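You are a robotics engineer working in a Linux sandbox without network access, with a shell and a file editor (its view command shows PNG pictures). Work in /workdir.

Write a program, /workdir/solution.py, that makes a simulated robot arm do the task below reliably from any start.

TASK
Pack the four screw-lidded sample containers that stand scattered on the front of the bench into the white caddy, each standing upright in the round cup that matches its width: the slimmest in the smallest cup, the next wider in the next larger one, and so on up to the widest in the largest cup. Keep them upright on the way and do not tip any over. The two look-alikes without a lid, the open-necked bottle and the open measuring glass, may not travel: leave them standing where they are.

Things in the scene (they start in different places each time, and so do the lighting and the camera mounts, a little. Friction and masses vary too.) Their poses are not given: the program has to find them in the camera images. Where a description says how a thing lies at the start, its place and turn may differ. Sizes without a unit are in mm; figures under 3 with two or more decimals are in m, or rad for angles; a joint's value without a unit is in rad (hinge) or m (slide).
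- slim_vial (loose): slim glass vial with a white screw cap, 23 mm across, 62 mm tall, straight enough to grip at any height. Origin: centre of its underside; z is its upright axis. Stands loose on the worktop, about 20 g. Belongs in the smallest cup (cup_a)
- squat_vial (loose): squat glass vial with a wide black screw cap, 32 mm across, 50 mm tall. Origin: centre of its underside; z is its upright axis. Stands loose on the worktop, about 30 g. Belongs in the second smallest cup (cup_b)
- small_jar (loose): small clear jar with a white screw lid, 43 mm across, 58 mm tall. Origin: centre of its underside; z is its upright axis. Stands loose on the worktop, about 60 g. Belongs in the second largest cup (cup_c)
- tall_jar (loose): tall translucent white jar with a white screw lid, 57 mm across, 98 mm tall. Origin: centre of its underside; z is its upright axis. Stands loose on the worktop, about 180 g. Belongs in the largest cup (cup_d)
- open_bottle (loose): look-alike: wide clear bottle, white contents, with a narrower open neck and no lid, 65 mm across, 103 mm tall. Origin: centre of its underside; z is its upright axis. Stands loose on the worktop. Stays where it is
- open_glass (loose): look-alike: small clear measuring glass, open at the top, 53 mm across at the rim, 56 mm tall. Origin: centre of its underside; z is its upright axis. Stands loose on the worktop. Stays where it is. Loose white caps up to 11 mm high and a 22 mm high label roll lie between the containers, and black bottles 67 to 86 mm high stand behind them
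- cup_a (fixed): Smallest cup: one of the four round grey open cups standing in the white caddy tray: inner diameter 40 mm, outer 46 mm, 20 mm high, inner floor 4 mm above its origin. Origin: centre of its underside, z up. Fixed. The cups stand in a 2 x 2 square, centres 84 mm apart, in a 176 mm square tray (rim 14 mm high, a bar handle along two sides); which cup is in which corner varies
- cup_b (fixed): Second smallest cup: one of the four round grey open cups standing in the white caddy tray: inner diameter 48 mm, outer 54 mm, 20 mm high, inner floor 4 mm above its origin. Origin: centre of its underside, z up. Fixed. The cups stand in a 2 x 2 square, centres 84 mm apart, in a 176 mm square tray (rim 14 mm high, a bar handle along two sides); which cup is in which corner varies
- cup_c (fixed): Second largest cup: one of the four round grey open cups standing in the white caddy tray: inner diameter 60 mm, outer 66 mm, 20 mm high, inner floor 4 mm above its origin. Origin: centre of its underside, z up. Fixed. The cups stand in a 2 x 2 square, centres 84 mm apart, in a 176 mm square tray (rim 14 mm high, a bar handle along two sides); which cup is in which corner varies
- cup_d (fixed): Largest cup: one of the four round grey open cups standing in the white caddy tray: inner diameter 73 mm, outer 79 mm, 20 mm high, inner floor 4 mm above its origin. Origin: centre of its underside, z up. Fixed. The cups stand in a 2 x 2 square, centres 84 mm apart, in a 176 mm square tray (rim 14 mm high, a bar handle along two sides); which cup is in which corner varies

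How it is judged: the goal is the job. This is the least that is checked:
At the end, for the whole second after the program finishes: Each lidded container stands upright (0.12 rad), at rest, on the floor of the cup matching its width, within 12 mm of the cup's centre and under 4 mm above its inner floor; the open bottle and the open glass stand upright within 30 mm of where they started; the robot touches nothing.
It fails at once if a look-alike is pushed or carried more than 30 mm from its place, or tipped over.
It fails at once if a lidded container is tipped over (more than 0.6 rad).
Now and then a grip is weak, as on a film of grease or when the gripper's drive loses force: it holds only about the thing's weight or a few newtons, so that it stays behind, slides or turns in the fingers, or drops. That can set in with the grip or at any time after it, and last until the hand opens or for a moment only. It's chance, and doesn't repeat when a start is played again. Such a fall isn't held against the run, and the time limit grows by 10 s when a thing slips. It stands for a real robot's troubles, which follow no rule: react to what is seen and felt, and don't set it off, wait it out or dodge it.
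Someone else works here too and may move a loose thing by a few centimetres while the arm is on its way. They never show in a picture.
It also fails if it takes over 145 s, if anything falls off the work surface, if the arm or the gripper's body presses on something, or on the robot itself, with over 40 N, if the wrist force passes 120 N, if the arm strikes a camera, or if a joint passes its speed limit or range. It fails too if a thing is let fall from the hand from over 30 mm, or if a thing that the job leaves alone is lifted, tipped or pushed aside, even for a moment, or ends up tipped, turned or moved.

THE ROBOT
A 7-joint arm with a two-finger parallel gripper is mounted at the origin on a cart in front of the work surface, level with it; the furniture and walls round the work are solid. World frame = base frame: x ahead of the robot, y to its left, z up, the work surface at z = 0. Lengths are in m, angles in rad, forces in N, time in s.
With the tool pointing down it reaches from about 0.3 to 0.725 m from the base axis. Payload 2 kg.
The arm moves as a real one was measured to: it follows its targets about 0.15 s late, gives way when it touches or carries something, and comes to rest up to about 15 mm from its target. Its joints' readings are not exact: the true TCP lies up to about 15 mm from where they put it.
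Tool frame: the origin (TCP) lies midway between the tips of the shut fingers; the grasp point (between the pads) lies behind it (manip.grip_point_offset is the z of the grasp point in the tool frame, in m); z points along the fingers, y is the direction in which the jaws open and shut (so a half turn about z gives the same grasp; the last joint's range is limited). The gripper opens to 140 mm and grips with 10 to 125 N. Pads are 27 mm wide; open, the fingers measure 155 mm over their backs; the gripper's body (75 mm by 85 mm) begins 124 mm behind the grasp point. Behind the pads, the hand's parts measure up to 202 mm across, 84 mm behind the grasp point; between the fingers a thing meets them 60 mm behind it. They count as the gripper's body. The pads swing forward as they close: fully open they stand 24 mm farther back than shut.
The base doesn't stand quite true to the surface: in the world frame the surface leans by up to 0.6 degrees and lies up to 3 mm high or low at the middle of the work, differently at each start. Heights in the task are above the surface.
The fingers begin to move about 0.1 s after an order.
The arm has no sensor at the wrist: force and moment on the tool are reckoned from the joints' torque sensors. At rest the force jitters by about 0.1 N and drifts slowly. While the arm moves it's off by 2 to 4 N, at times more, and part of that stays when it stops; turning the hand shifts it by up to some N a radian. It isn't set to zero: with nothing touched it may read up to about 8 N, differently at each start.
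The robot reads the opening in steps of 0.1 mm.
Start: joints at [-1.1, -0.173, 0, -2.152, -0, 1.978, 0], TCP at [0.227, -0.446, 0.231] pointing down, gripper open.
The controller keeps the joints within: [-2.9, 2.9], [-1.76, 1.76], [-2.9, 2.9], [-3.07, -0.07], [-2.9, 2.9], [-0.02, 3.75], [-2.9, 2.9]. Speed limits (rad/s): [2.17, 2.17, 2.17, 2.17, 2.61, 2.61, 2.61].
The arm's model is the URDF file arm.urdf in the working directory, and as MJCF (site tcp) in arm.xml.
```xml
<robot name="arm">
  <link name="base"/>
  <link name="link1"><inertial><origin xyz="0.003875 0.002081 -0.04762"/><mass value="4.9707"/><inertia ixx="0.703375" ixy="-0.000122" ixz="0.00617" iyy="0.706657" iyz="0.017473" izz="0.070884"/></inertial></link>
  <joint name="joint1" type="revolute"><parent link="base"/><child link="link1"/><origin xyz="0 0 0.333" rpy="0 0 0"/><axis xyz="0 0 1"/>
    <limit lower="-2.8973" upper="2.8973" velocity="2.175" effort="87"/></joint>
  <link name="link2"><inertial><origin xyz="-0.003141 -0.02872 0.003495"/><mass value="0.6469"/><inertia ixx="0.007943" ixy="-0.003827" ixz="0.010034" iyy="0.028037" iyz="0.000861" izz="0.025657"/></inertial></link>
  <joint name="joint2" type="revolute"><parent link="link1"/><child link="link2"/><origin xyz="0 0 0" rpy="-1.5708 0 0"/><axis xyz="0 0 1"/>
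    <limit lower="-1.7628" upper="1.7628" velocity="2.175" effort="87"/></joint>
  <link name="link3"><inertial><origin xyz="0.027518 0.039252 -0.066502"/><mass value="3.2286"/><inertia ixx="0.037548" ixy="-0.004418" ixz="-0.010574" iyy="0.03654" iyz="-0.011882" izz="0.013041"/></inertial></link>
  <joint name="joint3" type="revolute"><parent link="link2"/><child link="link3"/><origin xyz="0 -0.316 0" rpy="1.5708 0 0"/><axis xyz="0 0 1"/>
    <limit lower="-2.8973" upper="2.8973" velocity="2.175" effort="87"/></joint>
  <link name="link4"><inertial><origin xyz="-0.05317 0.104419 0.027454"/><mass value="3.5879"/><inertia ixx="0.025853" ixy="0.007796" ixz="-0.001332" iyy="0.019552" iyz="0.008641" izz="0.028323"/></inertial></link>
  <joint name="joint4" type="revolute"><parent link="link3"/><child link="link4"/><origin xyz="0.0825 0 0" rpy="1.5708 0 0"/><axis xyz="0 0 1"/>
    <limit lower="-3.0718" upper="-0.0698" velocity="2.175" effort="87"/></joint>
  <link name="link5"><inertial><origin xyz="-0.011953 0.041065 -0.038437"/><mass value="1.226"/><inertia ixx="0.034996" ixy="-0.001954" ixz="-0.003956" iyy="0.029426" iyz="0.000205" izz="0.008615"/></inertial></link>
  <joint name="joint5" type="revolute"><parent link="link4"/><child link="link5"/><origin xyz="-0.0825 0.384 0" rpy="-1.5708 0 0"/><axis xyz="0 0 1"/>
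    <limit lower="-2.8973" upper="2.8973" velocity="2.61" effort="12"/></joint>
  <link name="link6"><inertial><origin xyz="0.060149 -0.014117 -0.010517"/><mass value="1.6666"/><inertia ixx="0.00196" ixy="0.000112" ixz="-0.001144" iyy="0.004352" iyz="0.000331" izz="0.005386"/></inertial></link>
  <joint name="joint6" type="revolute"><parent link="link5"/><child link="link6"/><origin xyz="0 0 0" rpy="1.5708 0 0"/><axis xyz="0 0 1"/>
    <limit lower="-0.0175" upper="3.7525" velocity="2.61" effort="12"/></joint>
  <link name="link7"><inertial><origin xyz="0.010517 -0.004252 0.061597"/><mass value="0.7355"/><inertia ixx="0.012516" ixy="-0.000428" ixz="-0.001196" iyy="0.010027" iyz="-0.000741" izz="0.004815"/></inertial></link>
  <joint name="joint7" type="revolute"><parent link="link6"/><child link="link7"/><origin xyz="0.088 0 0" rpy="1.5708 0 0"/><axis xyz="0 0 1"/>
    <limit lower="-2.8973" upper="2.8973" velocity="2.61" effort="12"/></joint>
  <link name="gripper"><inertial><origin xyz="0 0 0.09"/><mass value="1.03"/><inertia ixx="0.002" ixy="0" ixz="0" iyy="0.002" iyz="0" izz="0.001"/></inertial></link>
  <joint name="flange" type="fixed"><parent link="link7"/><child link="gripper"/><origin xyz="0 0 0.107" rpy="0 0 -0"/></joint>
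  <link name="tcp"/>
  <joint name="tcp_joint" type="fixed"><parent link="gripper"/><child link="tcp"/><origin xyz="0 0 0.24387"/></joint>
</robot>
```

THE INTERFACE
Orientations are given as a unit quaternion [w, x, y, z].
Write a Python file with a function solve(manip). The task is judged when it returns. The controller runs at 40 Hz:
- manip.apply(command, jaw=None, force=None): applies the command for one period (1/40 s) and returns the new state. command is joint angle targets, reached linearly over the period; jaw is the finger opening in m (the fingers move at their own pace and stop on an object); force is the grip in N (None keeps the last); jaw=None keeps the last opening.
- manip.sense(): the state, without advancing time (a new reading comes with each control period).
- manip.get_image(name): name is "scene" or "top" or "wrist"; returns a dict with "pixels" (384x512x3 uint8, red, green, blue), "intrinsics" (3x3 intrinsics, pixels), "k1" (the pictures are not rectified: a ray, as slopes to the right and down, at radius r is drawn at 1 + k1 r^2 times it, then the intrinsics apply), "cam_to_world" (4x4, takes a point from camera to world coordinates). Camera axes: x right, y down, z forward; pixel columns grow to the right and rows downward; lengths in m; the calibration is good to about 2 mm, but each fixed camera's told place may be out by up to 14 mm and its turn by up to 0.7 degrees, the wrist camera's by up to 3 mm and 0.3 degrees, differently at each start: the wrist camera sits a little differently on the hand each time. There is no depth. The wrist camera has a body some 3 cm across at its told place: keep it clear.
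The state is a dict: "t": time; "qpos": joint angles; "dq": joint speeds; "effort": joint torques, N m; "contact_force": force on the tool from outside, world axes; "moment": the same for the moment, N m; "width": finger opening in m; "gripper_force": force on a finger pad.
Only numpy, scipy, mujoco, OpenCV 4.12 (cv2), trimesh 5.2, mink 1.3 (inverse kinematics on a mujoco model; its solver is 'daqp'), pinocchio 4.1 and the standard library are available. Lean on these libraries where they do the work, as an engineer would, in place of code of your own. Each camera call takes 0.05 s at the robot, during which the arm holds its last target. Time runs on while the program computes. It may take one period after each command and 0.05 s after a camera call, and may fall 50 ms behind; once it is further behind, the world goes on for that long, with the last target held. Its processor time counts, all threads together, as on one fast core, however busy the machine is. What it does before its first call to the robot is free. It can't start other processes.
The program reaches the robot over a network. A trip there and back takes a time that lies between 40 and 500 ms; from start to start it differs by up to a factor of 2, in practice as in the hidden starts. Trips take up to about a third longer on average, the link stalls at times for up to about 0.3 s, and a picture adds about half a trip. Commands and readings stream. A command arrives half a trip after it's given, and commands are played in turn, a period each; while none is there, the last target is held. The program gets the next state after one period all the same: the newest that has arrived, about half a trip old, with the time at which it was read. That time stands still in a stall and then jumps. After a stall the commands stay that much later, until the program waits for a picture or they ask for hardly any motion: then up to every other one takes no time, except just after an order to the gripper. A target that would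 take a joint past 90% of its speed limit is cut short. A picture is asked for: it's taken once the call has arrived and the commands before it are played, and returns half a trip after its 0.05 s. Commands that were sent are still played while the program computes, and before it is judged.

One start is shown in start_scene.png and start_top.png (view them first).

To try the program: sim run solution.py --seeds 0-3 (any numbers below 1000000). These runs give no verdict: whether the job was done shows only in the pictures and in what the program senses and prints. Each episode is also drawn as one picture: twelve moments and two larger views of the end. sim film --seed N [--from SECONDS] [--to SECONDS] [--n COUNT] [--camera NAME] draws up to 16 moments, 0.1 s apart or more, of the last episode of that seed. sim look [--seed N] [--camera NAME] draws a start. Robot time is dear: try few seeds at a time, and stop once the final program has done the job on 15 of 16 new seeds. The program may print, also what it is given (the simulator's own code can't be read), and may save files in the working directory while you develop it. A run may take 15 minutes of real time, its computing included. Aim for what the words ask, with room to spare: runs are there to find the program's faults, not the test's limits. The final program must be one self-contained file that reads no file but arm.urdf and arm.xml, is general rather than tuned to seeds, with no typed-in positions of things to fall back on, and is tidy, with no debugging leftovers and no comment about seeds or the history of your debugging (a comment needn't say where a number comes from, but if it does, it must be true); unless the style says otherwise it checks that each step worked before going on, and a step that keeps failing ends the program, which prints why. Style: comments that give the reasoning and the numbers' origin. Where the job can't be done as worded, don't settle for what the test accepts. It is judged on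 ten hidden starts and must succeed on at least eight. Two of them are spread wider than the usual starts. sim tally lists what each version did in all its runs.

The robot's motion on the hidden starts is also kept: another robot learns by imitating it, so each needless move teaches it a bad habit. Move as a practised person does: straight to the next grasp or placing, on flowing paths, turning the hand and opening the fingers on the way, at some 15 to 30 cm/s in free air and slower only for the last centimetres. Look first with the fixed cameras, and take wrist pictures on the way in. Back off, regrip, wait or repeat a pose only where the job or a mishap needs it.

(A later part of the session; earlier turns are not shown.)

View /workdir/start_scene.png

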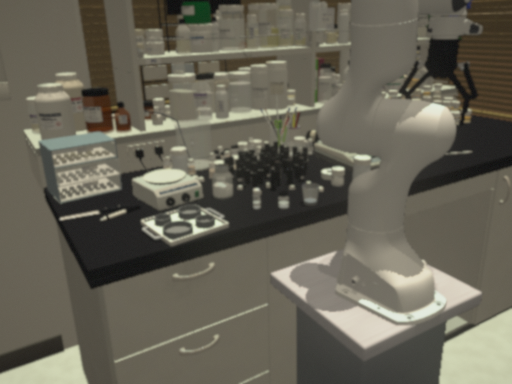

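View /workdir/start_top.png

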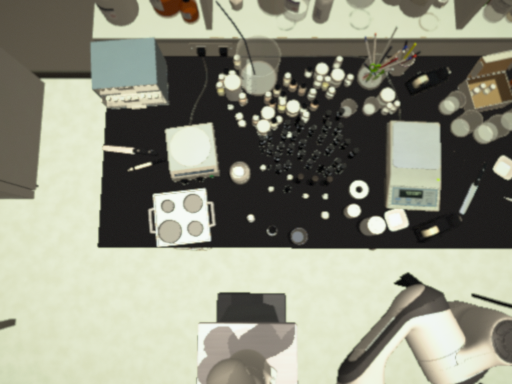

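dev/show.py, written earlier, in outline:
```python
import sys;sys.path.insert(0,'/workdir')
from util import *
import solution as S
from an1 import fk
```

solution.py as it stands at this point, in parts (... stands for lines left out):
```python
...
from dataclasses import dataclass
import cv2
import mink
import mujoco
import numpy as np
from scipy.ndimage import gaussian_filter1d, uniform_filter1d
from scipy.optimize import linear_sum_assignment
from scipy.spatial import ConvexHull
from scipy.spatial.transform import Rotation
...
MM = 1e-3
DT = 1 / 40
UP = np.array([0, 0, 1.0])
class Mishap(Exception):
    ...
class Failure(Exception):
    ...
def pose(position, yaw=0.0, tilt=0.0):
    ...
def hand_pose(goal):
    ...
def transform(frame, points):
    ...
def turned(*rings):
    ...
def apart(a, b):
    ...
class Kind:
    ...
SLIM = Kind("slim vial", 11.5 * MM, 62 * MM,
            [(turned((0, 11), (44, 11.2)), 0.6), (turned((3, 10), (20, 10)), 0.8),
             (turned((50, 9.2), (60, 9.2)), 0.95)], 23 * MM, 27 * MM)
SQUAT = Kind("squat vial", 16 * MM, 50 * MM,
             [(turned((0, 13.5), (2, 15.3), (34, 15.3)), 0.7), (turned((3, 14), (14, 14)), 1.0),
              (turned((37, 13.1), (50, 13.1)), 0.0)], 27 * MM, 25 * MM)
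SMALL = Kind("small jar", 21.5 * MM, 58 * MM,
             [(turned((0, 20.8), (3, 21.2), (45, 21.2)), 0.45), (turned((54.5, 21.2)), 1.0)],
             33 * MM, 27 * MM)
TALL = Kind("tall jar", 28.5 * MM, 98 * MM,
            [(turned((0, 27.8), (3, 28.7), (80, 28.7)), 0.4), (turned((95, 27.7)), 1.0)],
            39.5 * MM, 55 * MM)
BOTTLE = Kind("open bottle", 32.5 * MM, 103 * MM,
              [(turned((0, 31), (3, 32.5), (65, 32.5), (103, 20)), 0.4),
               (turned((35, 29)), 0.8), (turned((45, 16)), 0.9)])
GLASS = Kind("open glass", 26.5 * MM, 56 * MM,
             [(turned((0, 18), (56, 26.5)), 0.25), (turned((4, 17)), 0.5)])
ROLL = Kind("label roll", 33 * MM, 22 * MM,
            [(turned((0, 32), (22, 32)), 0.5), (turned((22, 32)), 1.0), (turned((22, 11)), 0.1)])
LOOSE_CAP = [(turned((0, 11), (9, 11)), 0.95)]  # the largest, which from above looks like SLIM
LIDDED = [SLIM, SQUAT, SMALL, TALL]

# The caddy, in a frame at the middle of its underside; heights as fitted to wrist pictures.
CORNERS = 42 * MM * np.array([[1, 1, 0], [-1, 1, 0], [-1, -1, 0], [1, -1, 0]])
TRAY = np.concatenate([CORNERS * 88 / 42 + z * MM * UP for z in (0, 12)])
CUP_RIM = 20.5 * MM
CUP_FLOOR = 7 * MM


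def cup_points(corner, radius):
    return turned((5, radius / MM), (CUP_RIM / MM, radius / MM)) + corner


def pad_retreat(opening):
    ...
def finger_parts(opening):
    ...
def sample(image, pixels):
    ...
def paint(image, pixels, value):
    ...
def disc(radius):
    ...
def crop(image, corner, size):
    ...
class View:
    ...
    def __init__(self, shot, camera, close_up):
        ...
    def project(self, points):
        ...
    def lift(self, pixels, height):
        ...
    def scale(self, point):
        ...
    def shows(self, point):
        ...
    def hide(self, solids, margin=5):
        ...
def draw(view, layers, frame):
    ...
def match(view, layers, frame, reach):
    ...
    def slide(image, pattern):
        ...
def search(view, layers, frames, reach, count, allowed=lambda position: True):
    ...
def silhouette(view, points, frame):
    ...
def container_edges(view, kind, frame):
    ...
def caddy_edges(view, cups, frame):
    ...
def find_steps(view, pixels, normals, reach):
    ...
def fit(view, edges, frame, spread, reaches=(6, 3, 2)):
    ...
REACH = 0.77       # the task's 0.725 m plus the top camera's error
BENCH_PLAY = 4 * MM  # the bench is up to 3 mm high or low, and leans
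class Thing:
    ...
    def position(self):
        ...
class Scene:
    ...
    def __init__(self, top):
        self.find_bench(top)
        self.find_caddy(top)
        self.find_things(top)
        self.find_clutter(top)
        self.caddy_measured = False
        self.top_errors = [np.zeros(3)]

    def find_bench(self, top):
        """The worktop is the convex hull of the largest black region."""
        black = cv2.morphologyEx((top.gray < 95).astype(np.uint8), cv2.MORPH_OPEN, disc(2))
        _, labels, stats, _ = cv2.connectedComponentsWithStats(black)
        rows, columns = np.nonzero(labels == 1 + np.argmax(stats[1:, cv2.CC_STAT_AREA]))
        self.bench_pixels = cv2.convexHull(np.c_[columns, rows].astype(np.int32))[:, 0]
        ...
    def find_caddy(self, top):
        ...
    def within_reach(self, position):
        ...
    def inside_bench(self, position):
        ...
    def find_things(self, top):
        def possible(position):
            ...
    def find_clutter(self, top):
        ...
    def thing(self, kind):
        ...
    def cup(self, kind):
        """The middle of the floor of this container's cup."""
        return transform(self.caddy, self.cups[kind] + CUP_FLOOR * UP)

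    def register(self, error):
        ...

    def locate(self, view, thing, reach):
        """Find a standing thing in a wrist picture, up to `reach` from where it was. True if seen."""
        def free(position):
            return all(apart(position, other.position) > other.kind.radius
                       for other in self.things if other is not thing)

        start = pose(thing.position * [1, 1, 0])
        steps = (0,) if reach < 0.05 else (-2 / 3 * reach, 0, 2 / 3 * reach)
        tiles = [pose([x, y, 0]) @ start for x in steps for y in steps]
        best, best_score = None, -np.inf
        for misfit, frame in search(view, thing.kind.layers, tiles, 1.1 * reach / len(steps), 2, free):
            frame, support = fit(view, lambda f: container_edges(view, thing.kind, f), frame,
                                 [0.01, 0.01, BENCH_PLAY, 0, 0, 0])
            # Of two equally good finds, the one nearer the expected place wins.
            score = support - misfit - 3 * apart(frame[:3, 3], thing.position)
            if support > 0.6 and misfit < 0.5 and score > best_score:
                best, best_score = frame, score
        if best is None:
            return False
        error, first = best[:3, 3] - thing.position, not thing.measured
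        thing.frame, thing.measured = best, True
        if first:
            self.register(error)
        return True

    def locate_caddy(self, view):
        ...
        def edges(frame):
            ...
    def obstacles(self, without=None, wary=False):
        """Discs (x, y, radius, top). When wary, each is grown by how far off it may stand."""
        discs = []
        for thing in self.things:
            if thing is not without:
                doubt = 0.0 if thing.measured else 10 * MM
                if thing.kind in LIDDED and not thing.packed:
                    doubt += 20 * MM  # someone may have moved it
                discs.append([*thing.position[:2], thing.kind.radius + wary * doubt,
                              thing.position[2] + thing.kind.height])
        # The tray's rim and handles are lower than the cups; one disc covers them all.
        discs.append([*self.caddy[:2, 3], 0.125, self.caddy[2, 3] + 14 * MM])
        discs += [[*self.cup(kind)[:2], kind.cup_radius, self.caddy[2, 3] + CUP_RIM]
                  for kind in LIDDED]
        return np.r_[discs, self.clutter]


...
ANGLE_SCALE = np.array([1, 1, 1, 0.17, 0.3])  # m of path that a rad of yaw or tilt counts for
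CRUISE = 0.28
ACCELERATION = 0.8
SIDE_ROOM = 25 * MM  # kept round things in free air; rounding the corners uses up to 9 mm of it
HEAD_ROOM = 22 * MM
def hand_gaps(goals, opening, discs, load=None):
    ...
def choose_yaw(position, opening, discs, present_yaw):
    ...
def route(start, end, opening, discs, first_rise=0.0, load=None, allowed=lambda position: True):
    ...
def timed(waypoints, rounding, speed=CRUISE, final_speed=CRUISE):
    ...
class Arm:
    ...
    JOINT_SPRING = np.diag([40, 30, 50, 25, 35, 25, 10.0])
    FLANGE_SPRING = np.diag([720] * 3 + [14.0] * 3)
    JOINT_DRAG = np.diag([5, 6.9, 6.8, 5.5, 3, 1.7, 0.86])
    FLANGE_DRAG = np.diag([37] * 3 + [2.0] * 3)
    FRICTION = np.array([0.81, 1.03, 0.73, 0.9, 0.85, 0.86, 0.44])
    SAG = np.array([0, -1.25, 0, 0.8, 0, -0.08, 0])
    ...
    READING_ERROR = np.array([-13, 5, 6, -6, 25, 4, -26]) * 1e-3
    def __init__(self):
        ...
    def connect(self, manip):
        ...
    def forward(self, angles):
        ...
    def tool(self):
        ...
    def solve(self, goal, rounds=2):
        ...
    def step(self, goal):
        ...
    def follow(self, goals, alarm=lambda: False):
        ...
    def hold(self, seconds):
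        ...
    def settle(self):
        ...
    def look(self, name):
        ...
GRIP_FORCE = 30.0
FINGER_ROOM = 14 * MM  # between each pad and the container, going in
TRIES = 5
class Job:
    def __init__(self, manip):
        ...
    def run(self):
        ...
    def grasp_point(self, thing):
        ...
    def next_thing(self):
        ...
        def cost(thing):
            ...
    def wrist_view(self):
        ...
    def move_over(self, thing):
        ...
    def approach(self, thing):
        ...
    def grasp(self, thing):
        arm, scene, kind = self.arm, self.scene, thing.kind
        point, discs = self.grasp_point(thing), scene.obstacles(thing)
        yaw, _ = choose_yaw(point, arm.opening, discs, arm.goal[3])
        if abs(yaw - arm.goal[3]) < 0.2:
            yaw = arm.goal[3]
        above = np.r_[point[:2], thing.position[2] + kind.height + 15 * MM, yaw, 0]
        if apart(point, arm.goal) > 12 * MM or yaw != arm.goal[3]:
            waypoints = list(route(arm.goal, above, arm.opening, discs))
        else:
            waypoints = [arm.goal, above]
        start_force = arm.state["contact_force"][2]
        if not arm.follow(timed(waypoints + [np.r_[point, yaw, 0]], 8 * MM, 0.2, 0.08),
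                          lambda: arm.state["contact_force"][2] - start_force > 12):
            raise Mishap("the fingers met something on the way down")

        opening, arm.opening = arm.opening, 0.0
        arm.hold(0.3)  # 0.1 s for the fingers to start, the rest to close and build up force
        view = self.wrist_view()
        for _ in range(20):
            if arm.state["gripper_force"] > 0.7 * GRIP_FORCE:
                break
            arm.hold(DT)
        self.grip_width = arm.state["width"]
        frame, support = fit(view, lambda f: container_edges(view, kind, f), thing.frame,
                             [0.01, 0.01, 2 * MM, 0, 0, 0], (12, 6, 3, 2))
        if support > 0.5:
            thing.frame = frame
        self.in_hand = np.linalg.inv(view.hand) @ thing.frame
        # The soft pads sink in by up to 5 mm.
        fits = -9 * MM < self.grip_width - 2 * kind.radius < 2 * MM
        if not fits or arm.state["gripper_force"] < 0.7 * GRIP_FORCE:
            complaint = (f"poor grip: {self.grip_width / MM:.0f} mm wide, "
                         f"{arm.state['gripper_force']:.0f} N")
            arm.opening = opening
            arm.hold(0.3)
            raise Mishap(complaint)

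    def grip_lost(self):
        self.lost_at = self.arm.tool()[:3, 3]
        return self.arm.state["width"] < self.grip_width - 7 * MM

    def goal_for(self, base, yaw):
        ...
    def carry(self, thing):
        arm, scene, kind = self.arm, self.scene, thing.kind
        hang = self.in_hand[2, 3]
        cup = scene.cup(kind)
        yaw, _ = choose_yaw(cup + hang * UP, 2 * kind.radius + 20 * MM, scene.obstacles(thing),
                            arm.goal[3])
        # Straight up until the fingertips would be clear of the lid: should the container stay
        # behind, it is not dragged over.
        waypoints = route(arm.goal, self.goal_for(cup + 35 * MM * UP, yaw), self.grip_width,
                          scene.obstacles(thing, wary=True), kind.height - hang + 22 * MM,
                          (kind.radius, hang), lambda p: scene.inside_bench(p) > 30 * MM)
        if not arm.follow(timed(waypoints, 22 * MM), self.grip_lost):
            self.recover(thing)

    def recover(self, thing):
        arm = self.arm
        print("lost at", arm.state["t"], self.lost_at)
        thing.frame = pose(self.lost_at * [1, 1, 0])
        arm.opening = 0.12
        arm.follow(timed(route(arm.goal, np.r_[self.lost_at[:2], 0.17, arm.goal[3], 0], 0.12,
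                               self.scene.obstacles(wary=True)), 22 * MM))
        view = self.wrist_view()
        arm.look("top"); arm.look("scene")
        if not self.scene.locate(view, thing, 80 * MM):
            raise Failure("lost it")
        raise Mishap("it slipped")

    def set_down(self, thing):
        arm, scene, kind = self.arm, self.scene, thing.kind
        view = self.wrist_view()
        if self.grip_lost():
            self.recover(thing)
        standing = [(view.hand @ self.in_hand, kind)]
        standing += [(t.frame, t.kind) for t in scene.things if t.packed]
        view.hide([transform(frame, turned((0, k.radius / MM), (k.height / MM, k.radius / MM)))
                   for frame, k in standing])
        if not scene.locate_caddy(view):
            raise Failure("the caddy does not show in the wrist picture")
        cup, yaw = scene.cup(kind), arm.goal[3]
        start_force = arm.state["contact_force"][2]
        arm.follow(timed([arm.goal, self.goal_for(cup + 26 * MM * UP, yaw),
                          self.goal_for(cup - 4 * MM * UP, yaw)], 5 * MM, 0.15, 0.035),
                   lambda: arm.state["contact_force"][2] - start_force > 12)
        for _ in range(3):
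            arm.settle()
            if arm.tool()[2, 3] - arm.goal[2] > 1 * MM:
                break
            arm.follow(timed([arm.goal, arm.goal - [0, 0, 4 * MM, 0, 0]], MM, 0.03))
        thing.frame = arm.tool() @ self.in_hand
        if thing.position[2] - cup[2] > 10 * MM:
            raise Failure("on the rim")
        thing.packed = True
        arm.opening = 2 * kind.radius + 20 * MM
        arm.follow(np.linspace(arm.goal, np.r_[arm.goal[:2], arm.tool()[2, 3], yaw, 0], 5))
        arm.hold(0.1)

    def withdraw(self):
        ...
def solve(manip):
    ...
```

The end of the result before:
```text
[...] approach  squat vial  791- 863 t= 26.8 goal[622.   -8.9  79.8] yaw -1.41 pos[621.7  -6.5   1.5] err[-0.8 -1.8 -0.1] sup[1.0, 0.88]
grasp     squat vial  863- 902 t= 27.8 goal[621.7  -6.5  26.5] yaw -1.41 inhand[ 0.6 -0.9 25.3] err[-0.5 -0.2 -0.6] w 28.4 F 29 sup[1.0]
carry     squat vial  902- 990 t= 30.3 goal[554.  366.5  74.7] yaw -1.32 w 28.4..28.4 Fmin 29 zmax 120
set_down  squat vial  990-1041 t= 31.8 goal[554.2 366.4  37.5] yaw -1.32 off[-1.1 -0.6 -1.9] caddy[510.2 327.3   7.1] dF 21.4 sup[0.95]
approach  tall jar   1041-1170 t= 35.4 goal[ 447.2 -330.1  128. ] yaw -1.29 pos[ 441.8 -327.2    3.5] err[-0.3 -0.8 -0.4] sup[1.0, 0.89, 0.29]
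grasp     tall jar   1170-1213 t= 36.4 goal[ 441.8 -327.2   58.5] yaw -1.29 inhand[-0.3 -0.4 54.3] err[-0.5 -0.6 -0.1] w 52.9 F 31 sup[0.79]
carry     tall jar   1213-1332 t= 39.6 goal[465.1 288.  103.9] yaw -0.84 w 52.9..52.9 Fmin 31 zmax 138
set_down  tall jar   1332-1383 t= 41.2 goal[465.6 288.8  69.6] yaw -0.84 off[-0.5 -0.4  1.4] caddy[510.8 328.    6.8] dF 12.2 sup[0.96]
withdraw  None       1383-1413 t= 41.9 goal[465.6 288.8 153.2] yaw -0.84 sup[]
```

```bash
cd /workdir/dev; cat > tr.py <<'EOF'
from show import *
log,pics,ev,fits=pickle.load(open(f'../data/run_{sys.argv[1]}.pkl','rb'));last=None
for i in range(int(sys.argv[2]),int(sys.argv[3])):
    g,c,s,j,q=log[i];key=(s['width'],s['gripper_force'])
    if last is None or abs(key[0]-last[0])>.00015 or abs(key[1]-last[1])>.5 or i%10==0: print(i,round(s['t'],2),g[:3]*1e3,fk(s['qpos']+S.Arm.READING_ERROR)[:3,3]*1e3,s['contact_force'],round(s['width']*1e3,1),round(s['gripper_force'],1),j);last=key
EOF
python tr.py 0377 105 285; echo; python tr.py 3854 695 735;echo; python tr.py 5420 395 432; echo; python tr.py 5420 530 570
```

View /workdir/pics/r0377.png

View /workdir/pics/r1320.png

```text
105 3.26 [ 511.  -378.2   24.3] [ 510.4 -379.2   23.6] [-0.5 -3.4 -1.2] 60.0 0.0 0.0
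108 3.34 [ 511.  -378.2   24.3] [ 510.8 -379.2   23.7] [-0.8 -3.6 -0.6] 59.1 0.0 0.0
109 3.37 [ 511.  -378.2   24.3] [ 510.7 -379.2   23.7] [-0.9 -3.4 -0.2] 54.1 0.0 0.0
110 3.39 [ 511.  -378.2   24.3] [ 510.7 -379.2   23.6] [-0.7 -4.  -0.5] 48.1 0.0 0.0
111 3.42 [ 511.  -378.2   24.3] [ 510.7 -379.2   23.6] [-0.8 -3.4 -1. ] 41.8 0.0 0.0
112 3.66 [ 511.  -378.2   24.4] [ 510.9 -379.4   23.8] [-0.5 -3.7 -1. ] 28.2 29.4 0.0
120 3.86 [ 510.9 -377.7   37.1] [ 510.9 -379.4   23.9] [-0.4 -4.  -0.8] 28.2 29.4 0.0
130 4.11 [ 509.5 -356.5   83.3] [ 511.1 -379.4   35.1] [-0.4 -4.5 -3.2] 28.2 29.3 0.0
140 4.35 [ 505.6 -299.5  122.9] [ 511.2 -358.6   85.3] [-0.2 -4.1 -0.7] 28.2 29.3 0.0
150 4.61 [ 501.2 -235.8  149. ] [ 506.4 -294.9  124.7] [ 0.7 -2.3 -1.8] 28.2 29.3 0.0
160 4.86 [ 496.5 -166.   150.3] [ 500.9 -231.7  150.2] [ 0.3 -4.4  0.8] 28.2 29.3 0.0
170 5.11 [491.7 -96.2 149.6] [ 495.8 -160.8  149.3] [ 0.6 -2.1 -1.9] 28.2 29.3 0.0
180 5.36 [486.9 -26.4 148.4] [491.  -91.4 149.3] [ 1.4 -3.2 -0.8] 28.2 29.3 0.0
190 5.61 [482.2  43.5 147.2] [486.  -21.6 148. ] [-0.7 -2.7 -1.9] 28.2 29.3 0.0
200 5.86 [477.4 113.3 145.7] [481.1  47.9 146.9] [ 0.3 -0.8 -1.2] 28.2 29.3 0.0
210 6.11 [472.8 181.3 132.1] [476.  117.4 145.6] [ 0.1 -3.1 -0.7] 28.2 29.3 0.0
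220 6.35 [468.3 246.2 106.3] [471.9 182.8 131.2] [ 1.  -4.5 -0.6] 28.2 29.3 0.0
230 6.61 [464.  309.3  80.8] [467.6 249.6 103.8] [-0.9 -3.3 -3. ] 28.2 29.3 0.0
240 6.85 [461.9 340.1  68.3] [463.5 310.9  79.5] [ 0.2 -1.5 -2. ] 28.7 24.1 0.0
241 6.88 [461.9 340.7  68.1] [463.  317.9  76.7] [-0.6 -1.7 -0.2] 30.1 7.1 0.0
242 6.91 [461.9 341.1  67.9] [462.7 322.5  74.7] [ 1.8 -1.  -1.5] 30.5 3.4 0.0
243 6.92 [461.8 341.2  67.9] [462.5 325.3  73.6] [-0.4 -1.5 -1.3] 30.4 0.1 0.0
244 6.96 [461.8 341.3  67.9] [462.1 330.   71.5] [ 0.8 -0.  -0.3] 25.5 32.9 0.0
250 7.38 [464.  341.   63.9] [461.3 341.   67. ] [-0.3 -4.9 -1.3] 25.5 32.9 0.0
260 7.62 [466.6 340.6  41.9] [464.3 340.7  57.3] [ 0.3 -3.1  0.1] 25.5 32.9 0.0
264 7.72 [466.6 340.6  38.3] [466.1 340.3  45. ] [-9.1 -3.7 42.8] 25.7 42.9 0.0
265 7.75 [466.6 340.6  37.5] [466.9 341.2  45.5] [ 0.4 -1.6  3. ] 25.5 33.3 0.0
268 7.83 [466.6 340.6  35.7] [467.7 341.7  45.5] [-1.6 -1.7  5.5] 25.7 34.6 0.0
270 7.87 [466.6 340.6  34.9] [467.7 341.8  45.4] [-1.6 -2.7  6.8] 25.7 34.7 0.0
280 8.12 [466.6 340.6  34.4] [467.7 341.8  45.3] [-2.6 -2.8 10.3] 25.7 35.1 0.0

695 20.42 [ 475.6 -173.5   25.4] [ 474.9 -173.9   25. ] [ 0.4  0.9 -1.3] 60.0 0.0 0.0
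699 20.86 [ 475.6 -173.5   25.5] [ 475.4 -174.    25.2] [-0.2 -0.2  1.7] 27.5 30.6 0.0
700 20.88 [ 475.6 -173.5   25.7] [ 475.5 -174.    25.2] [-0.8 -0.2  1.5] 27.5 30.7 0.0
701 20.92 [ 475.6 -173.5   26.2] [ 475.5 -174.    25.2] [-1.  -0.3 -0.1] 29.0 11.9 0.0
702 20.94 [ 475.6 -173.4   27. ] [ 475.4 -174.    25.2] [-0.9 -0.5 -0.5] 29.6 4.5 0.0
703 20.96 [ 475.6 -173.4   28.2] [ 475.4 -174.    25.2] [-1.2 -0.1  0.1] 29.7 3.3 0.0
704 20.98 [ 475.5 -173.3   29.9] [ 475.4 -174.    25.2] [-1.1 -0.  -0.3] 29.9 1.9 0.0
710 21.14 [ 474.7 -171.    50.3] [ 475.3 -174.    25.1] [-2.5  0.2 -0. ] 30.0 1.7 0.0
714 21.23 [ 472.1 -163.6   65.3] [ 475.6 -174.1   26.8] [-0.5 -2.6 -2.4] 30.0 1.0 0.0
715 21.27 [ 471.  -160.5   67.9] [ 475.4 -174.    29.1] [-1.6 -0.3 -3.4] 30.0 0.5 0.0
716 21.29 [ 469.8 -156.9   70.2] [ 475.3 -173.8   31.6] [-0.9 -1.5 -2.7] 29.7 0.6 0.0
717 21.32 [ 468.3 -152.6   72.1] [ 475.3 -173.7   34.8] [ 0.  -1.2 -2. ] 28.6 1.0 0.0
719 21.34 [ 465.  -142.2   75.3] [ 475.4 -173.5   38.7] [-0.7 -1.1 -2.3] 27.0 1.2 0.0
720 21.38 [ 463.1 -136.3   76.5] [ 475.5 -172.9   46.4] [ 0.1 -1.8 -1.9] 24.0 1.5 0.0
721 21.41 [ 461.2 -130.    77.6] [ 475.5 -172.1   51.6] [ 2.  -0.6 -0.2] 22.0 1.6 0.0
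722 21.44 [ 459.3 -123.5   78.7] [ 475.  -170.4   58.3] [ 0.7 -1.2  0.2] 11.1 0.0 0.0
723 21.45 [ 457.6 -117.5   79.5] [ 474.8 -169.8   59.9] [-0.7 -1.4  0.7] 7.9 0.0 0.0
724 21.48 [ 456.1 -112.2   80.3] [ 474.1 -167.7   64.4] [ 3.9 -3.2  1.7] 1.4 0.0 0.0
725 21.51 [ 454.9 -107.5   80.9] [ 472.9 -164.1   69.4] [-2.1 -1.9  1.2] 0.1 0.0 0.0
730 21.63 [451.5 -94.   82.8] [ 463.8 -139.9   77.9] [-1.2 -2.1 -0.4] 0.0 0.0 0.0

395 11.54 [578.5  46.8  30.6] [577.6  45.7  30. ] [0.3 2.6 0.8] 71.0 0.0 0.0
397 11.59 [578.5  46.8  30.6] [577.7  45.7  30.1] [0.2 2.6 0.1] 68.6 0.0 0.0
398 11.61 [578.5  46.8  30.6] [577.7  45.7  30.1] [ 0.5  2.8 -0.1] 65.1 0.0 0.0
399 11.64 [578.5  46.8  30.6] [577.7  45.7  30.1] [0.3 2.1 0.1] 57.0 0.0 0.0
400 11.92 [578.5  46.8  30.7] [578.1  45.8  30.3] [-0.2  2.4  1.4] 37.1 29.4 0.0
410 12.17 [578.4  47.   51.4] [578.1  45.8  30.4] [-0.8  2.  -0.9] 37.2 28.2 0.0
411 12.18 [578.3  47.1  56.1] [578.3  45.8  30.7] [-1.   1.9 -1.8] 37.3 25.4 0.0
412 12.22 [578.2  47.4  61.2] [578.4  45.8  31.5] [-1.7  1.9 -2.3] 37.3 23.9 0.0
419 12.39 [574.2  57.   89.3] [578.7  45.8  54.1] [-1.1  2.1  0.1] 35.9 11.6 0.0
420 12.42 [573.   60.   91.2] [578.8  45.8  59.6] [ 1.4  1.7 -1.3] 31.8 0.0 0.0
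421 12.44 [571.6  63.5  92.7] [578.9  45.9  65.3] [-0.   2.6  2.3] 21.7 0.0 0.0
422 12.47 [570.2  67.1  93.6] [578.9  46.   70.6] [0.6 3.  2.8] 11.5 0.0 0.0
423 12.48 [568.8  70.7  94.2] [578.7  46.   73.8] [-0.1  1.5  3.3] 4.8 0.0 0.0
424 12.52 [567.5  74.2  94.5] [578.   46.1  79. ] [2.3 0.5 3.2] 0.5 0.0 0.0
425 12.54 [566.4  77.2  94.7] [577.3  46.3  82. ] [1.1 1.1 2.6] 0.1 0.0 0.0
430 12.66 [563.4  85.9  94.5] [573.8  50.4  88.7] [-0.9  1.   0. ] 0.0 0.0 0.0

530 16.25 [579.2  46.9  30.1] [578.4  46.7  29.6] [-1.4  1.9  2.2] 71.0 0.0 0.0
531 16.27 [579.2  46.9  30.1] [578.4  46.7  29.7] [-1.1  2.   2.1] 68.6 0.0 0.0
532 16.3 [579.2  46.9  30.1] [578.4  46.7  29.6] [-1.1  1.7  1.8] 63.1 0.0 0.0
533 16.32 [579.2  46.9  30.1] [578.4  46.7  29.6] [-1.3  1.8  2. ] 59.1 0.0 0.0
534 16.6 [579.2  46.9  30.2] [578.7  46.7  29.8] [1.5 2.3 1.3] 37.6 21.7 0.0
537 16.68 [579.2  46.9  31.7] [578.8  46.8  29.8] [1.4 2.  0.5] 38.5 9.1 0.0
538 16.69 [579.2  46.9  32.9] [578.8  46.7  29.8] [2.  1.5 0.1] 38.8 7.1 0.0
539 16.73 [579.2  46.9  34.6] [578.8  46.7  29.8] [1.9 1.4 0.4] 38.8 5.6 0.0
540 16.74 [579.1  46.9  36.9] [578.8  46.8  29.8] [2.  1.1 0.5] 38.9 5.2 0.0
546 16.89 [578.9  47.5  60.7] [579.1  46.7  30.6] [ 2.5  2.3 -1.9] 38.9 4.4 0.0
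547 16.93 [578.7  47.9  65.8] [579.1  46.8  32. ] [ 0.1  1.7 -1.2] 38.9 3.5 0.0
548 16.95 [578.4  48.6  70.9] [578.9  46.7  33.8] [-0.6  2.5 -1.5] 38.9 2.5 0.0
549 16.97 [578.   49.6  75.5] [578.9  46.7  35.3] [ 0.4  3.5 -3.1] 38.9 1.6 0.0
550 16.99 [577.4  50.9  79.6] [578.9  46.7  38.2] [-1.3  1.  -2.4] 38.6 1.8 0.0
551 17.02 [576.8  52.5  83.1] [579.   46.7  43.1] [ 0.7  1.9 -2.3] 38.1 2.7 0.0
552 17.05 [575.9  54.5  86. ] [579.2  46.8  47.5] [ 1.2  3.7 -1.5] 37.7 3.6 0.0
559 17.23 [565.2  82.3  93.3] [577.9  51.1  84.5] [-2.3  3.5  3.9] 0.1 0.0 0.0
560 17.24 [563.4  87.7  93. ] [577.3  52.2  86.9] [-0.3  1.5  3. ] 0.0 0.0 0.0
```

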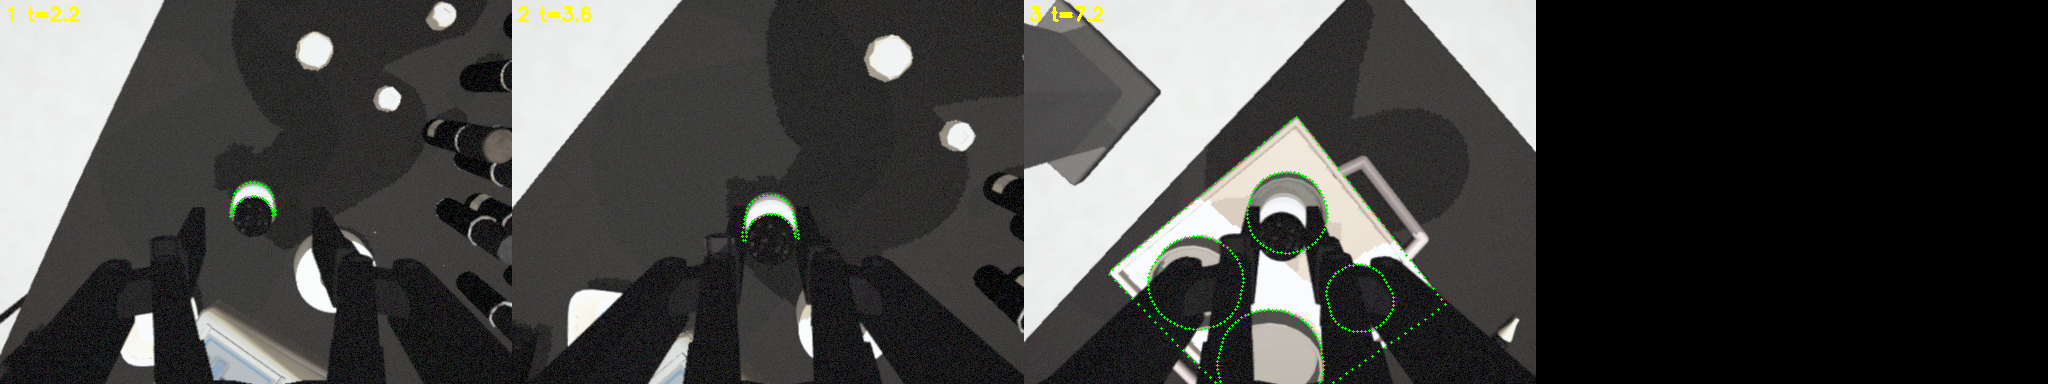

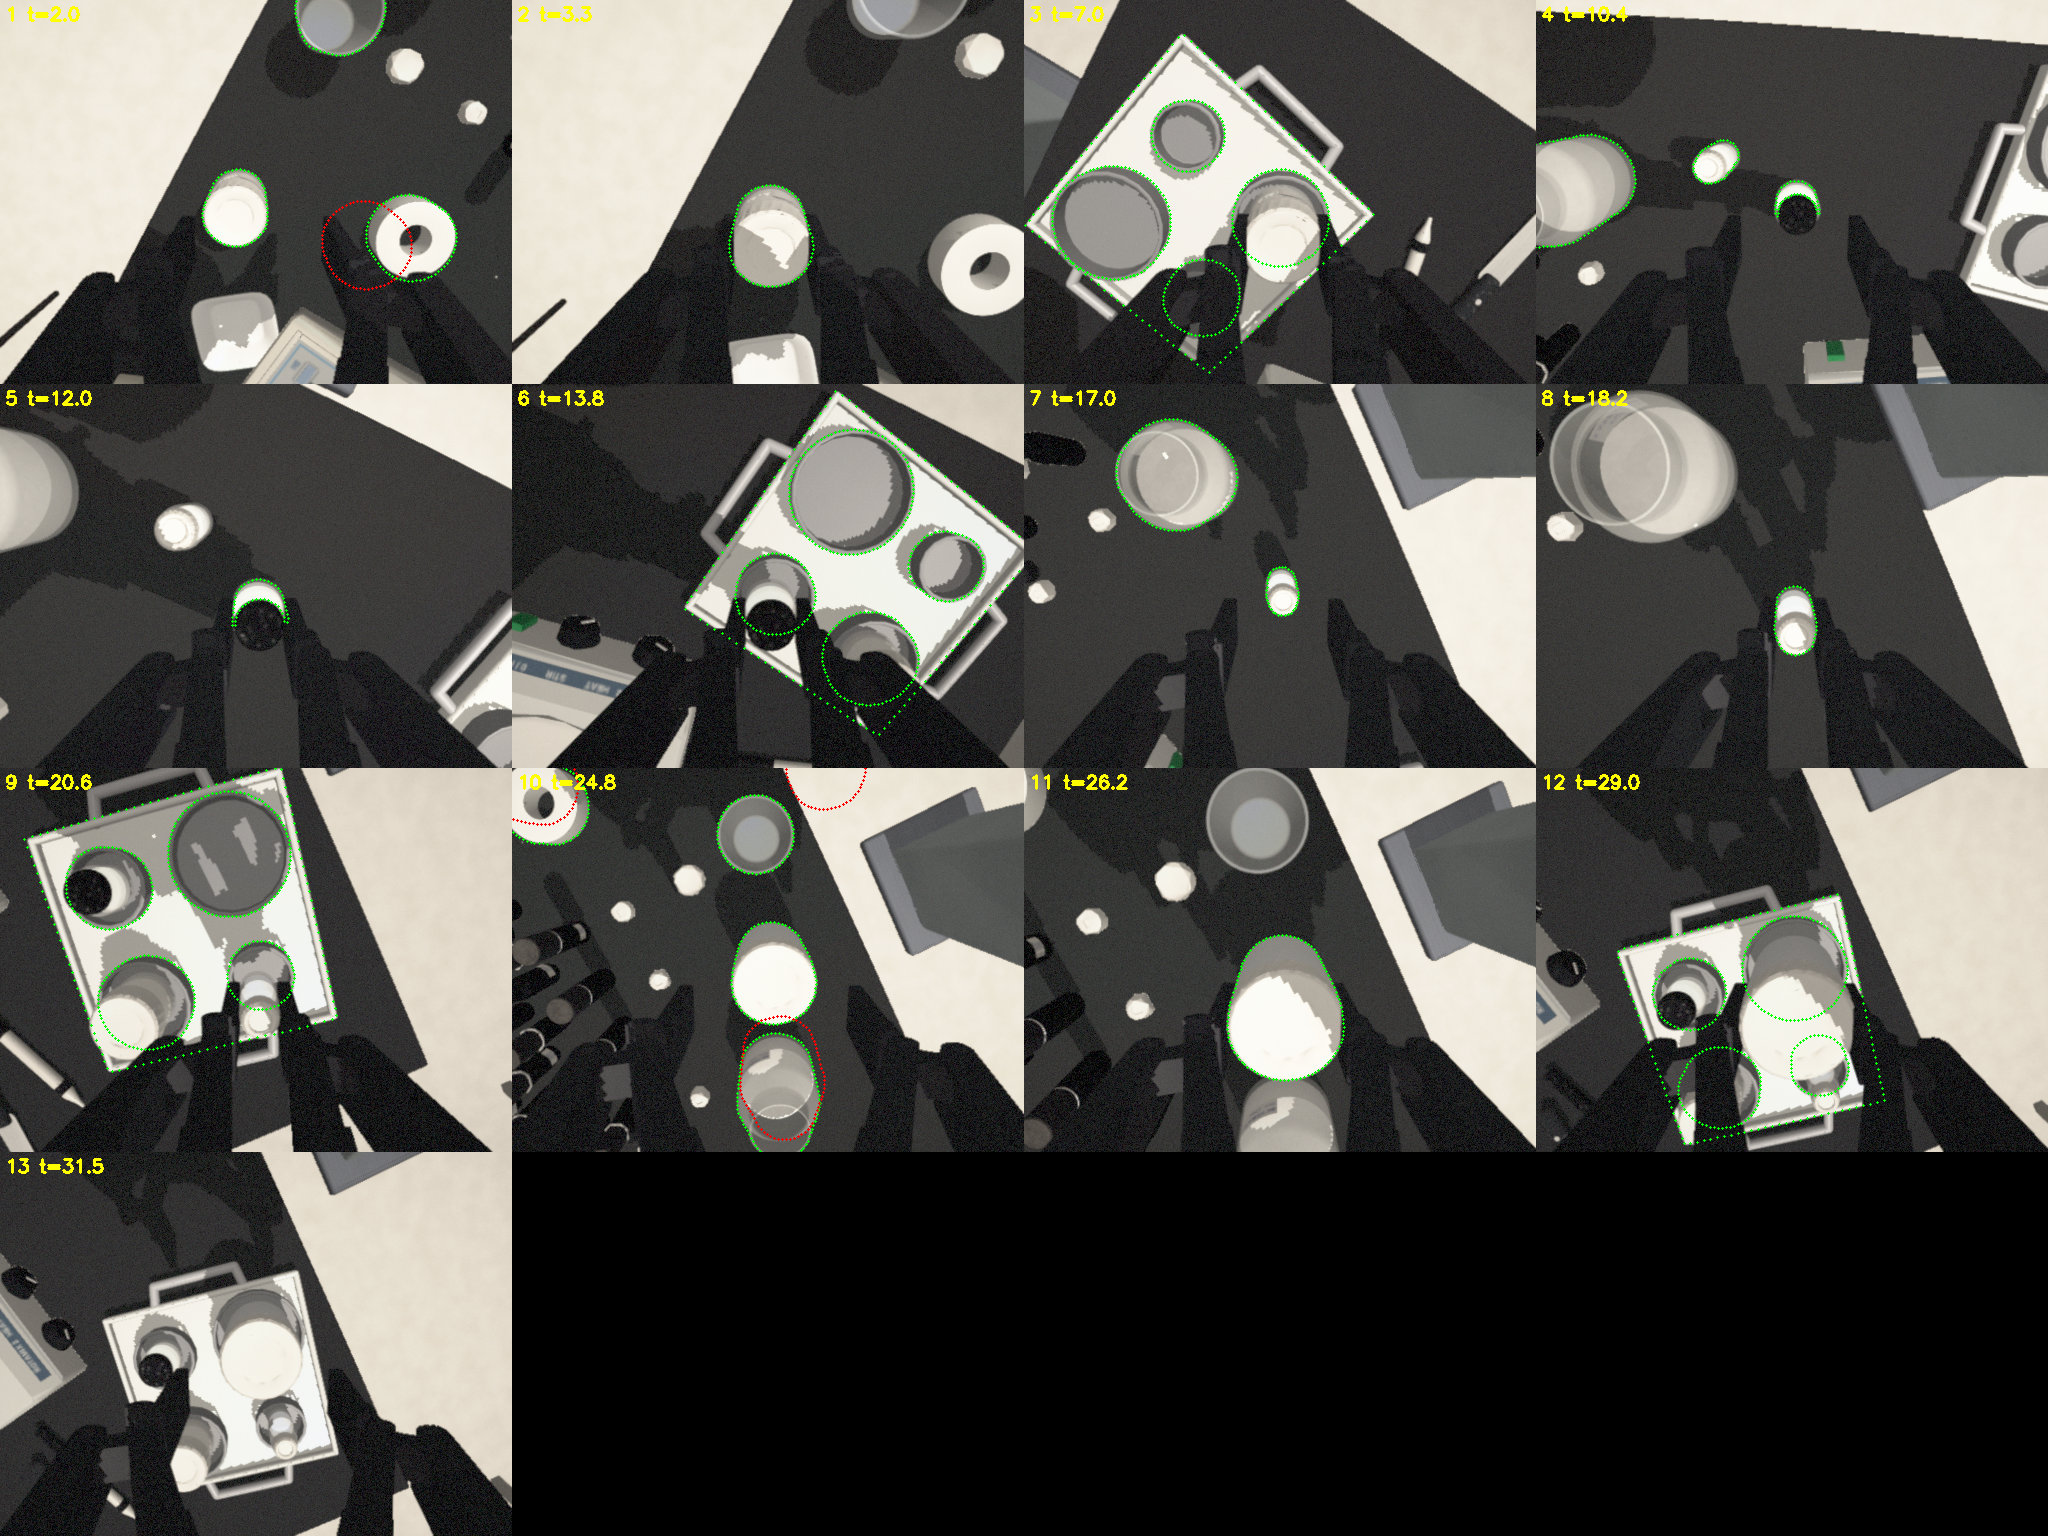

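```bash
cd /workdir; python - <<'EOF'
s=open('solution.py').read()
s=s.replace("""# The caddy, in a frame at the middle of its underside; heights as fitted to wrist pictures.
""","""# The caddy, in a frame at the middle of its underside. The heights of the outlines were fitted to
# wrist pictures; the floor's is where containers were felt to touch down.
""")
s=s.replace("for z in (0, 12)])","for z in (3, 14.5)])")
s=s.replace("""CUP_RIM = 20.5 * MM
CUP_FLOOR = 7 * MM
""","""CUP_FLOOR = 11 * MM
CUP_DEPTH = 16 * MM
""")
s=s.replace("turned((5, radius / MM), (CUP_RIM / MM, radius / MM))","turned((8, radius / MM), (23, radius / MM))")
s=s.replace("""self.caddy[2, 3] + CUP_RIM]
                  for kind in LIDDED]""","""self.level + CUP_FLOOR + CUP_DEPTH]
                  for kind in LIDDED]""").replace("self.caddy[2, 3] + 14 * MM","self.level + 18 * MM")
s=s.replace("""        return transform(self.caddy, self.cups[kind] + CUP_FLOOR * UP)
""","""        return np.r_[transform(self.caddy, self.cups[kind])[:2], self.level + CUP_FLOOR]
""")
s=s.replace("""        self.top_errors = [np.zeros(3)]
""","""        self.top_errors = [np.zeros(3)]
        self.levels = [0.0]

    @property
    def level(self):
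        \"\"\"The bench's height. One thing's apparent size gives it to 3 mm, so take the mean.\"\"\"
        return np.mean(self.levels)
""")
s=s.replace("""        start = pose(thing.position * [1, 1, 0])
""","""        start = pose([*thing.position[:2], self.level])
""")
s=s.replace("""        error, first = best[:3, 3] - thing.position, not thing.measured
""","""        if thing.kind in LIDDED:
            self.levels.append(best[2, 3])
        best[:3, 3] = view.lift(view.project(best[:3, 3]), self.level)[0]
        error, first = best[:3, 3] - thing.position, not thing.measured
""")
s=s.replace("[0.01, 0.01, 2 * MM, 0, 0, 0], (12","[0.01, 0.01, 0, 0, 0, 0], (12")
s=s.replace("cup + 35 * MM * UP","cup + 45 * MM * UP")
s=s.replace("thing.position[2] - cup[2] > 10 * MM","thing.position[2] - cup[2] > 35 * MM")
s=s.replace("""        print("lost at", arm.state["t"], self.lost_at)
""","""        print("lost at", arm.state["t"], self.lost_at)
        if apart(self.lost_at, thing.position) < 15 * MM:
            arm.opening = 2 * (thing.kind.radius + FINGER_ROOM)
            raise Mishap("it stayed behind")
""")
s=s.replace("""        self.lost_at = self.arm.tool()[:3, 3]
        return self.arm.state["width"] < self.grip_width - 7 * MM
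""","""        if self.arm.state["width"] < self.grip_width - 7 * MM:
            return True
        self.lost_at = self.arm.tool()[:3, 3]
        return False
""")
open('solution.py','w').write(s)
EOF
sim run dev/wrap.py --seeds 7-14 | grep -v drawn | tee /tmp/o; cd dev; python show.py $(grep tag /tmp/o | awk '{print $2}') > /tmp/s; grep -E '==|carry|set_down' /tmp/s | sed -E 's/goal\[[^]]*\]//'
```

```text
seed 7: ran (36.23 s, 0.21 s of it while the program computed)
  peaks (forces smoothed over 0.04 s; joint_speed as a share of its limit): {'wrist_N': 11.52, 'joint_speed': 0.64}
  printed:
    all four containers are packed
    tag 6287
seed 8: ran (34.01 s, 0.23 s of it while the program computed)
  peaks (forces smoothed over 0.04 s; joint_speed as a share of its limit): {'wrist_N': 7.24, 'joint_speed': 0.49}; upsets: ['slim_vial was moved 16 mm at 3.4 s']
  printed:
    all four containers are packed
    tag 6226
seed 9: ran (32.23 s, 0.24 s of it while the program computed)
  peaks (forces smoothed over 0.04 s; joint_speed as a share of its limit): {'wrist_N': 7.56, 'joint_speed': 0.57}; upsets: ['slim_vial was moved 22 mm at 1.4 s']
  printed:
    all four containers are packed
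    tag 4916
seed 10: ran (35.13 s, 0.21 s of it while the program computed)
  peaks (forces smoothed over 0.04 s; joint_speed as a share of its limit): {'wrist_N': 6.6, 'joint_speed': 0.41}
  printed:
    all four containers are packed
    tag 4059
seed 11: ran (38.86 s, 0.24 s of it while the program computed)
  peaks (forces smoothed over 0.04 s; joint_speed as a share of its limit): {'wrist_N': 8.02, 'joint_speed': 0.62}
  printed:
    lost at 13.1083 [ 0.43713059 -0.083528    0.05468037]
    small jar: it stayed behind
    lost at 30.5 [0.71539807 0.03113518 0.09180679]
    tall jar: it stayed behind
    all four containers are packed
    tag 6050
seed 12: ran (34.36 s, 0.25 s of it while the program computed)
  peaks (forces smoothed over 0.04 s; joint_speed as a share of its limit): {'wrist_N': 7.28, 'joint_speed': 0.55}
  printed:
    all four containers are packed
    tag 1617
seed 13: ran (36.97 s, 0.22 s of it while the program computed)
  peaks (forces smoothed over 0.04 s; joint_speed as a share of its limit): {'wrist_N': 7.39, 'joint_speed': 0.49}; upsets: ['slim_vial was moved 32 mm at 1.4 s']
  printed:
    all four containers are packed
    tag 6886
seed 14: ran (34.71 s, 0.24 s of it while the program computed)
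  peaks (forces smoothed over 0.04 s; joint_speed as a share of its limit): {'wrist_N': 7.76, 'joint_speed': 0.46}
  printed:
    all four containers are packed
    tag 1269
8 run
== 6287
carry     squat vial  123- 247 t=  7.2  yaw -1.34 w 28.2..28.2 Fmin 29 zmax 150
set_down  squat vial  247- 300 t=  8.8  yaw -1.34 off[ 0.2 -0.8  2.9] caddy[501.6 274.5   3.4] dF 8.9 sup[0.89, 0.9]
carry     small jar   425- 499 t= 14.5  yaw 0.26 w 37.3..37.3 Fmin 30 zmax 113
set_down  small jar   499- 552 t= 16.1  yaw 0.26 off[0.4 0.2 1.7] caddy[503.8 275.8   3.8] dF 17.7 sup[0.97]
carry     slim vial   719- 837 t= 23.8  yaw 0.04 w 20.4..20.4 Fmin 30 zmax 152
set_down  slim vial   837- 897 t= 25.5  yaw 0.04 off[0.6 0.1 2.5] caddy[503.6 275.3   3.1] dF 13.3 sup[0.93]
carry     tall jar   1029-1140 t= 32.1  yaw 0.25 w 51.6..51.6 Fmin 31 zmax 180
set_down  tall jar   1140-1200 t= 33.9  yaw 0.25 off[-0.   0.2  3.3] caddy[504.1 276.    2.9] dF 19.1 sup[0.98]
== 6226
carry     small jar   112- 227 t=  7.0  yaw -1.10 w 37.7..37.7 Fmin 30 zmax 148
set_down  small jar   227- 283 t=  8.7  yaw -1.10 off[-0.3 -0.8 -1.1] caddy[524.8 332.3  -0.9] dF 24.0 sup[0.87, 0.87]
carry     squat vial  409- 488 t= 14.6  yaw -1.12 w 27.6..27.6 Fmin 29 zmax 81
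set_down  squat vial  488- 542 t= 16.3  yaw -1.12 off[-0.6 -0.2 -1.1] caddy[524.9 332.   -0.5] dF 21.7 sup[0.8]
carry     slim vial   660- 744 t= 22.1  yaw -0.72 w 20.3..20.3 Fmin 30 zmax 143
set_down  slim vial   744- 799 t= 23.8  yaw -0.72 off[ 0.1 -0.1 -1. ] caddy[525.7 332.7  -0.8] dF 7.2 sup[0.86]
carry     tall jar    921-1013 t= 29.8  yaw -0.64 w 52.8..52.8 Fmin 31 zmax 138
set_down  tall jar   1013-1068 t= 31.6  yaw -0.64 off[-0.2 -0.2 -0.9] caddy[525.7 332.6  -0.8] dF 6.7 sup[0.93]
== 4916
carry     slim vial   108- 227 t=  6.6  yaw -0.80 w 20.7..20.7 Fmin 30 zmax 147
set_down  slim vial   227- 299 t=  8.6  yaw -0.80 off[-0.7 -0.2 -4.5] caddy[505.9 215.8  -2.2] dF 6.0 sup[0.94, 0.94]
carry     small jar   410- 468 t= 13.3  yaw -0.79 w 37.2..37.2 Fmin 30 zmax 83
set_down  small jar   468- 520 t= 14.9  yaw -0.79 off[-0.1 -0.  -1.3] caddy[506.  216.2  -2.1] dF 11.0 sup[0.83]
carry     squat vial  648- 742 t= 20.9  yaw 0.30 w 27.5..27.5 Fmin 29 zmax 141
set_down  squat vial  742- 798 t= 22.6  yaw 0.30 off[ 0.2  0.1 -2. ] caddy[505.2 216.8  -3.2] dF 12.0 sup[0.85]
carry     tall jar    927-1005 t= 28.3  yaw 0.30 w 52.7..52.7 Fmin 31 zmax 134
set_down  tall jar   1005-1058 t= 29.9  yaw 0.30 off[-0.5 -0.4 -2.2] caddy[505.4 217.   -3.4] dF 17.2 sup[0.9]
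== 4059
carry     small jar    99- 219 t=  6.6  yaw -1.09 w 38.1..38.1 Fmin 30 zmax 152
set_down  small jar   219- 276 t=  8.4  yaw -1.09 off[-0.3 -1.   1.1] caddy[507.4 235.9   0.2] dF 8.1 sup[0.85, 0.85]
carry     slim vial   435- 539 t= 15.5  yaw -0.17 w 20.7..20.7 Fmin 30 zmax 152
set_down  slim vial   539- 595 t= 17.3  yaw -0.17 off[0.9 0.3 0.4] caddy[510.4 236.5   1.3] dF 19.7 sup[0.97]
carry     squat vial  725- 818 t= 23.4  yaw 0.31 w 27.8..27.8 Fmin 29 zmax 150
set_down  squat vial  818- 871 t= 25.0  yaw 0.31 off[0.9 0.  0.3] caddy[511.3 237.6   0.8] dF 20.4 sup[0.97]
carry     tall jar    988-1080 t= 31.0  yaw 0.34 w 54.1..54.1 Fmin 31 zmax 180
set_down  tall jar   1080-1134 t= 32.6  yaw 0.34 off[0.4 0.3 0.9] caddy[511.7 237.7   0.5] dF 9.3 sup[0.97]
== 6050
carry     squat vial  101- 228 t=  6.7  yaw -1.16 w 28.0..28.0 Fmin 29 zmax 150
set_down  squat vial  228- 302 t=  8.8  yaw -1.16 off[-0.4 -0.9 -3.9] caddy[495.9 226.4  -4.2] dF 11.4 sup[0.92, 0.92]
carry     small jar   423- 456 t= 13.1  yaw -1.72 w 0.0..38.9 Fmin 0 zmax 103
carry     small jar   522- 593 t= 17.2  yaw -1.48 w 36.9..36.9 Fmin 30 zmax 103
set_down  small jar   593- 646 t= 18.8  yaw -1.48 off[-1.  -0.3 -1.8] caddy[495.2 225.4  -5.5] dF 21.4 sup[0.89]
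carry     slim vial   773- 849 t= 24.4  yaw -0.48 w 20.6..20.6 Fmin 29 zmax 102
set_down  slim vial   849- 902 t= 26.0  yaw -0.48 off[ 0.3  0.1 -1.9] caddy[497.1 228.5  -6.3] dF 9.3 sup[0.91]
carry     tall jar   1027-1061 t= 30.5  yaw 1.14 w 0.0..53.3 Fmin 0 zmax 166
carry     tall jar   1127-1215 t= 34.9  yaw 0.59 w 52.5..52.5 Fmin 31 zmax 172
set_down  tall jar   1215-1268 t= 36.5  yaw 0.59 off[-0.3  0.3 -2.9] caddy[495.7 231.9  -6.1] dF 22.2 sup[0.99]
== 1617
carry     small jar   155- 248 t=  7.3  yaw -1.07 w 37.9..37.9 Fmin 30 zmax 152
set_down  small jar   248- 301 t=  9.0  yaw -1.07 off[-0.7 -1.  -2.6] caddy[495.5 281.9   0.4] dF 23.4 sup[0.94, 0.94]
carry     squat vial  418- 478 t= 13.9  yaw -0.29 w 28.3..28.3 Fmin 29 zmax 81
set_down  squat vial  478- 533 t= 15.7  yaw -0.29 off[-0.   0.2 -1.9] caddy[496.2 281.5  -0.3] dF 15.7 sup[0.96]
carry     slim vial   638- 705 t= 20.5  yaw 0.37 w 20.3..20.3 Fmin 30 zmax 112
set_down  slim vial   705- 759 t= 22.1  yaw 0.37 off[ 0.6  0.2 -2. ] caddy[496.5 281.8  -0.2] dF 4.6 sup[0.9]
carry     tall jar    923-1036 t= 29.6  yaw 0.36 w 52.7..52.7 Fmin 31 zmax 180
set_down  tall jar   1036-1112 t= 31.8  yaw 0.36 off[ 0.2  0.1 -3.7] caddy[496.8 281.7  -0.1] dF 8.8 sup[0.98]
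== 6886
carry     slim vial   152- 283 t=  8.2  yaw 0.02 w 20.4..20.4 Fmin 30 zmax 152
set_down  slim vial   283- 341 t= 10.1  yaw 0.02 off[ 0.9 -0.3  0.5] caddy[508.9 314.6   0.6] dF 6.0 sup[0.93, 0.93]
carry     squat vial  471- 561 t= 16.3  yaw 0.81 w 27.9..27.9 Fmin 29 zmax 152
set_down  squat vial  561- 614 t= 17.9  yaw 0.81 off[0.1 0.3 0.1] caddy[507.4 314.7   1.9] dF 19.2 sup[0.92]
carry     small jar   765- 866 t= 25.1  yaw 0.71 w 36.7..36.7 Fmin 30 zmax 154
set_down  small jar   866- 924 t= 26.9  yaw 0.71 off[0.1 0.1 0.2] caddy[507.7 314.8   2.7] dF 12.3 sup[0.96]
carry     tall jar   1049-1132 t= 32.8  yaw 0.64 w 52.7..52.7 Fmin 31 zmax 182
set_down  tall jar   1132-1194 t= 34.6  yaw 0.64 off[-0.4  0.2  0.2] caddy[507.7 314.6   1.5] dF 12.2 sup[0.98]
== 1269
carry     squat vial  131- 246 t=  7.1  yaw 0.56 w 27.8..27.8 Fmin 29 zmax 151
set_down  squat vial  246- 300 t=  8.8  yaw 0.56 off[ 0.2 -0.7 -2.6] caddy[506.1 213.1  -0.6] dF 19.3 sup[0.93, 0.93]
carry     small jar   410- 466 t= 13.5  yaw 0.79 w 38.0..38.0 Fmin 30 zmax 83
set_down  small jar   466- 520 t= 15.1  yaw 0.79 off[-0.1 -0.2 -1.5] caddy[505.8 213.4  -1.8] dF 19.0 sup[0.97]
carry     tall jar    670- 797 t= 22.6  yaw 0.95 w 53.1..53.1 Fmin 31 zmax 180
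set_down  tall jar    797- 871 t= 24.7  yaw 0.95 off[-0.8 -0.5 -5.1] caddy[505.8 213.6  -1.4] dF 15.1 sup[0.94]
carry     slim vial  1002-1080 t= 30.5  yaw 0.26 w 20.4..20.4 Fmin 30 zmax 112
set_down  slim vial  1080-1135 t= 32.2  yaw 0.26 off[ 0.6 -0.  -1.1] caddy[506.5 212.7  -1.6] dF 14.9 sup[0.96]
```

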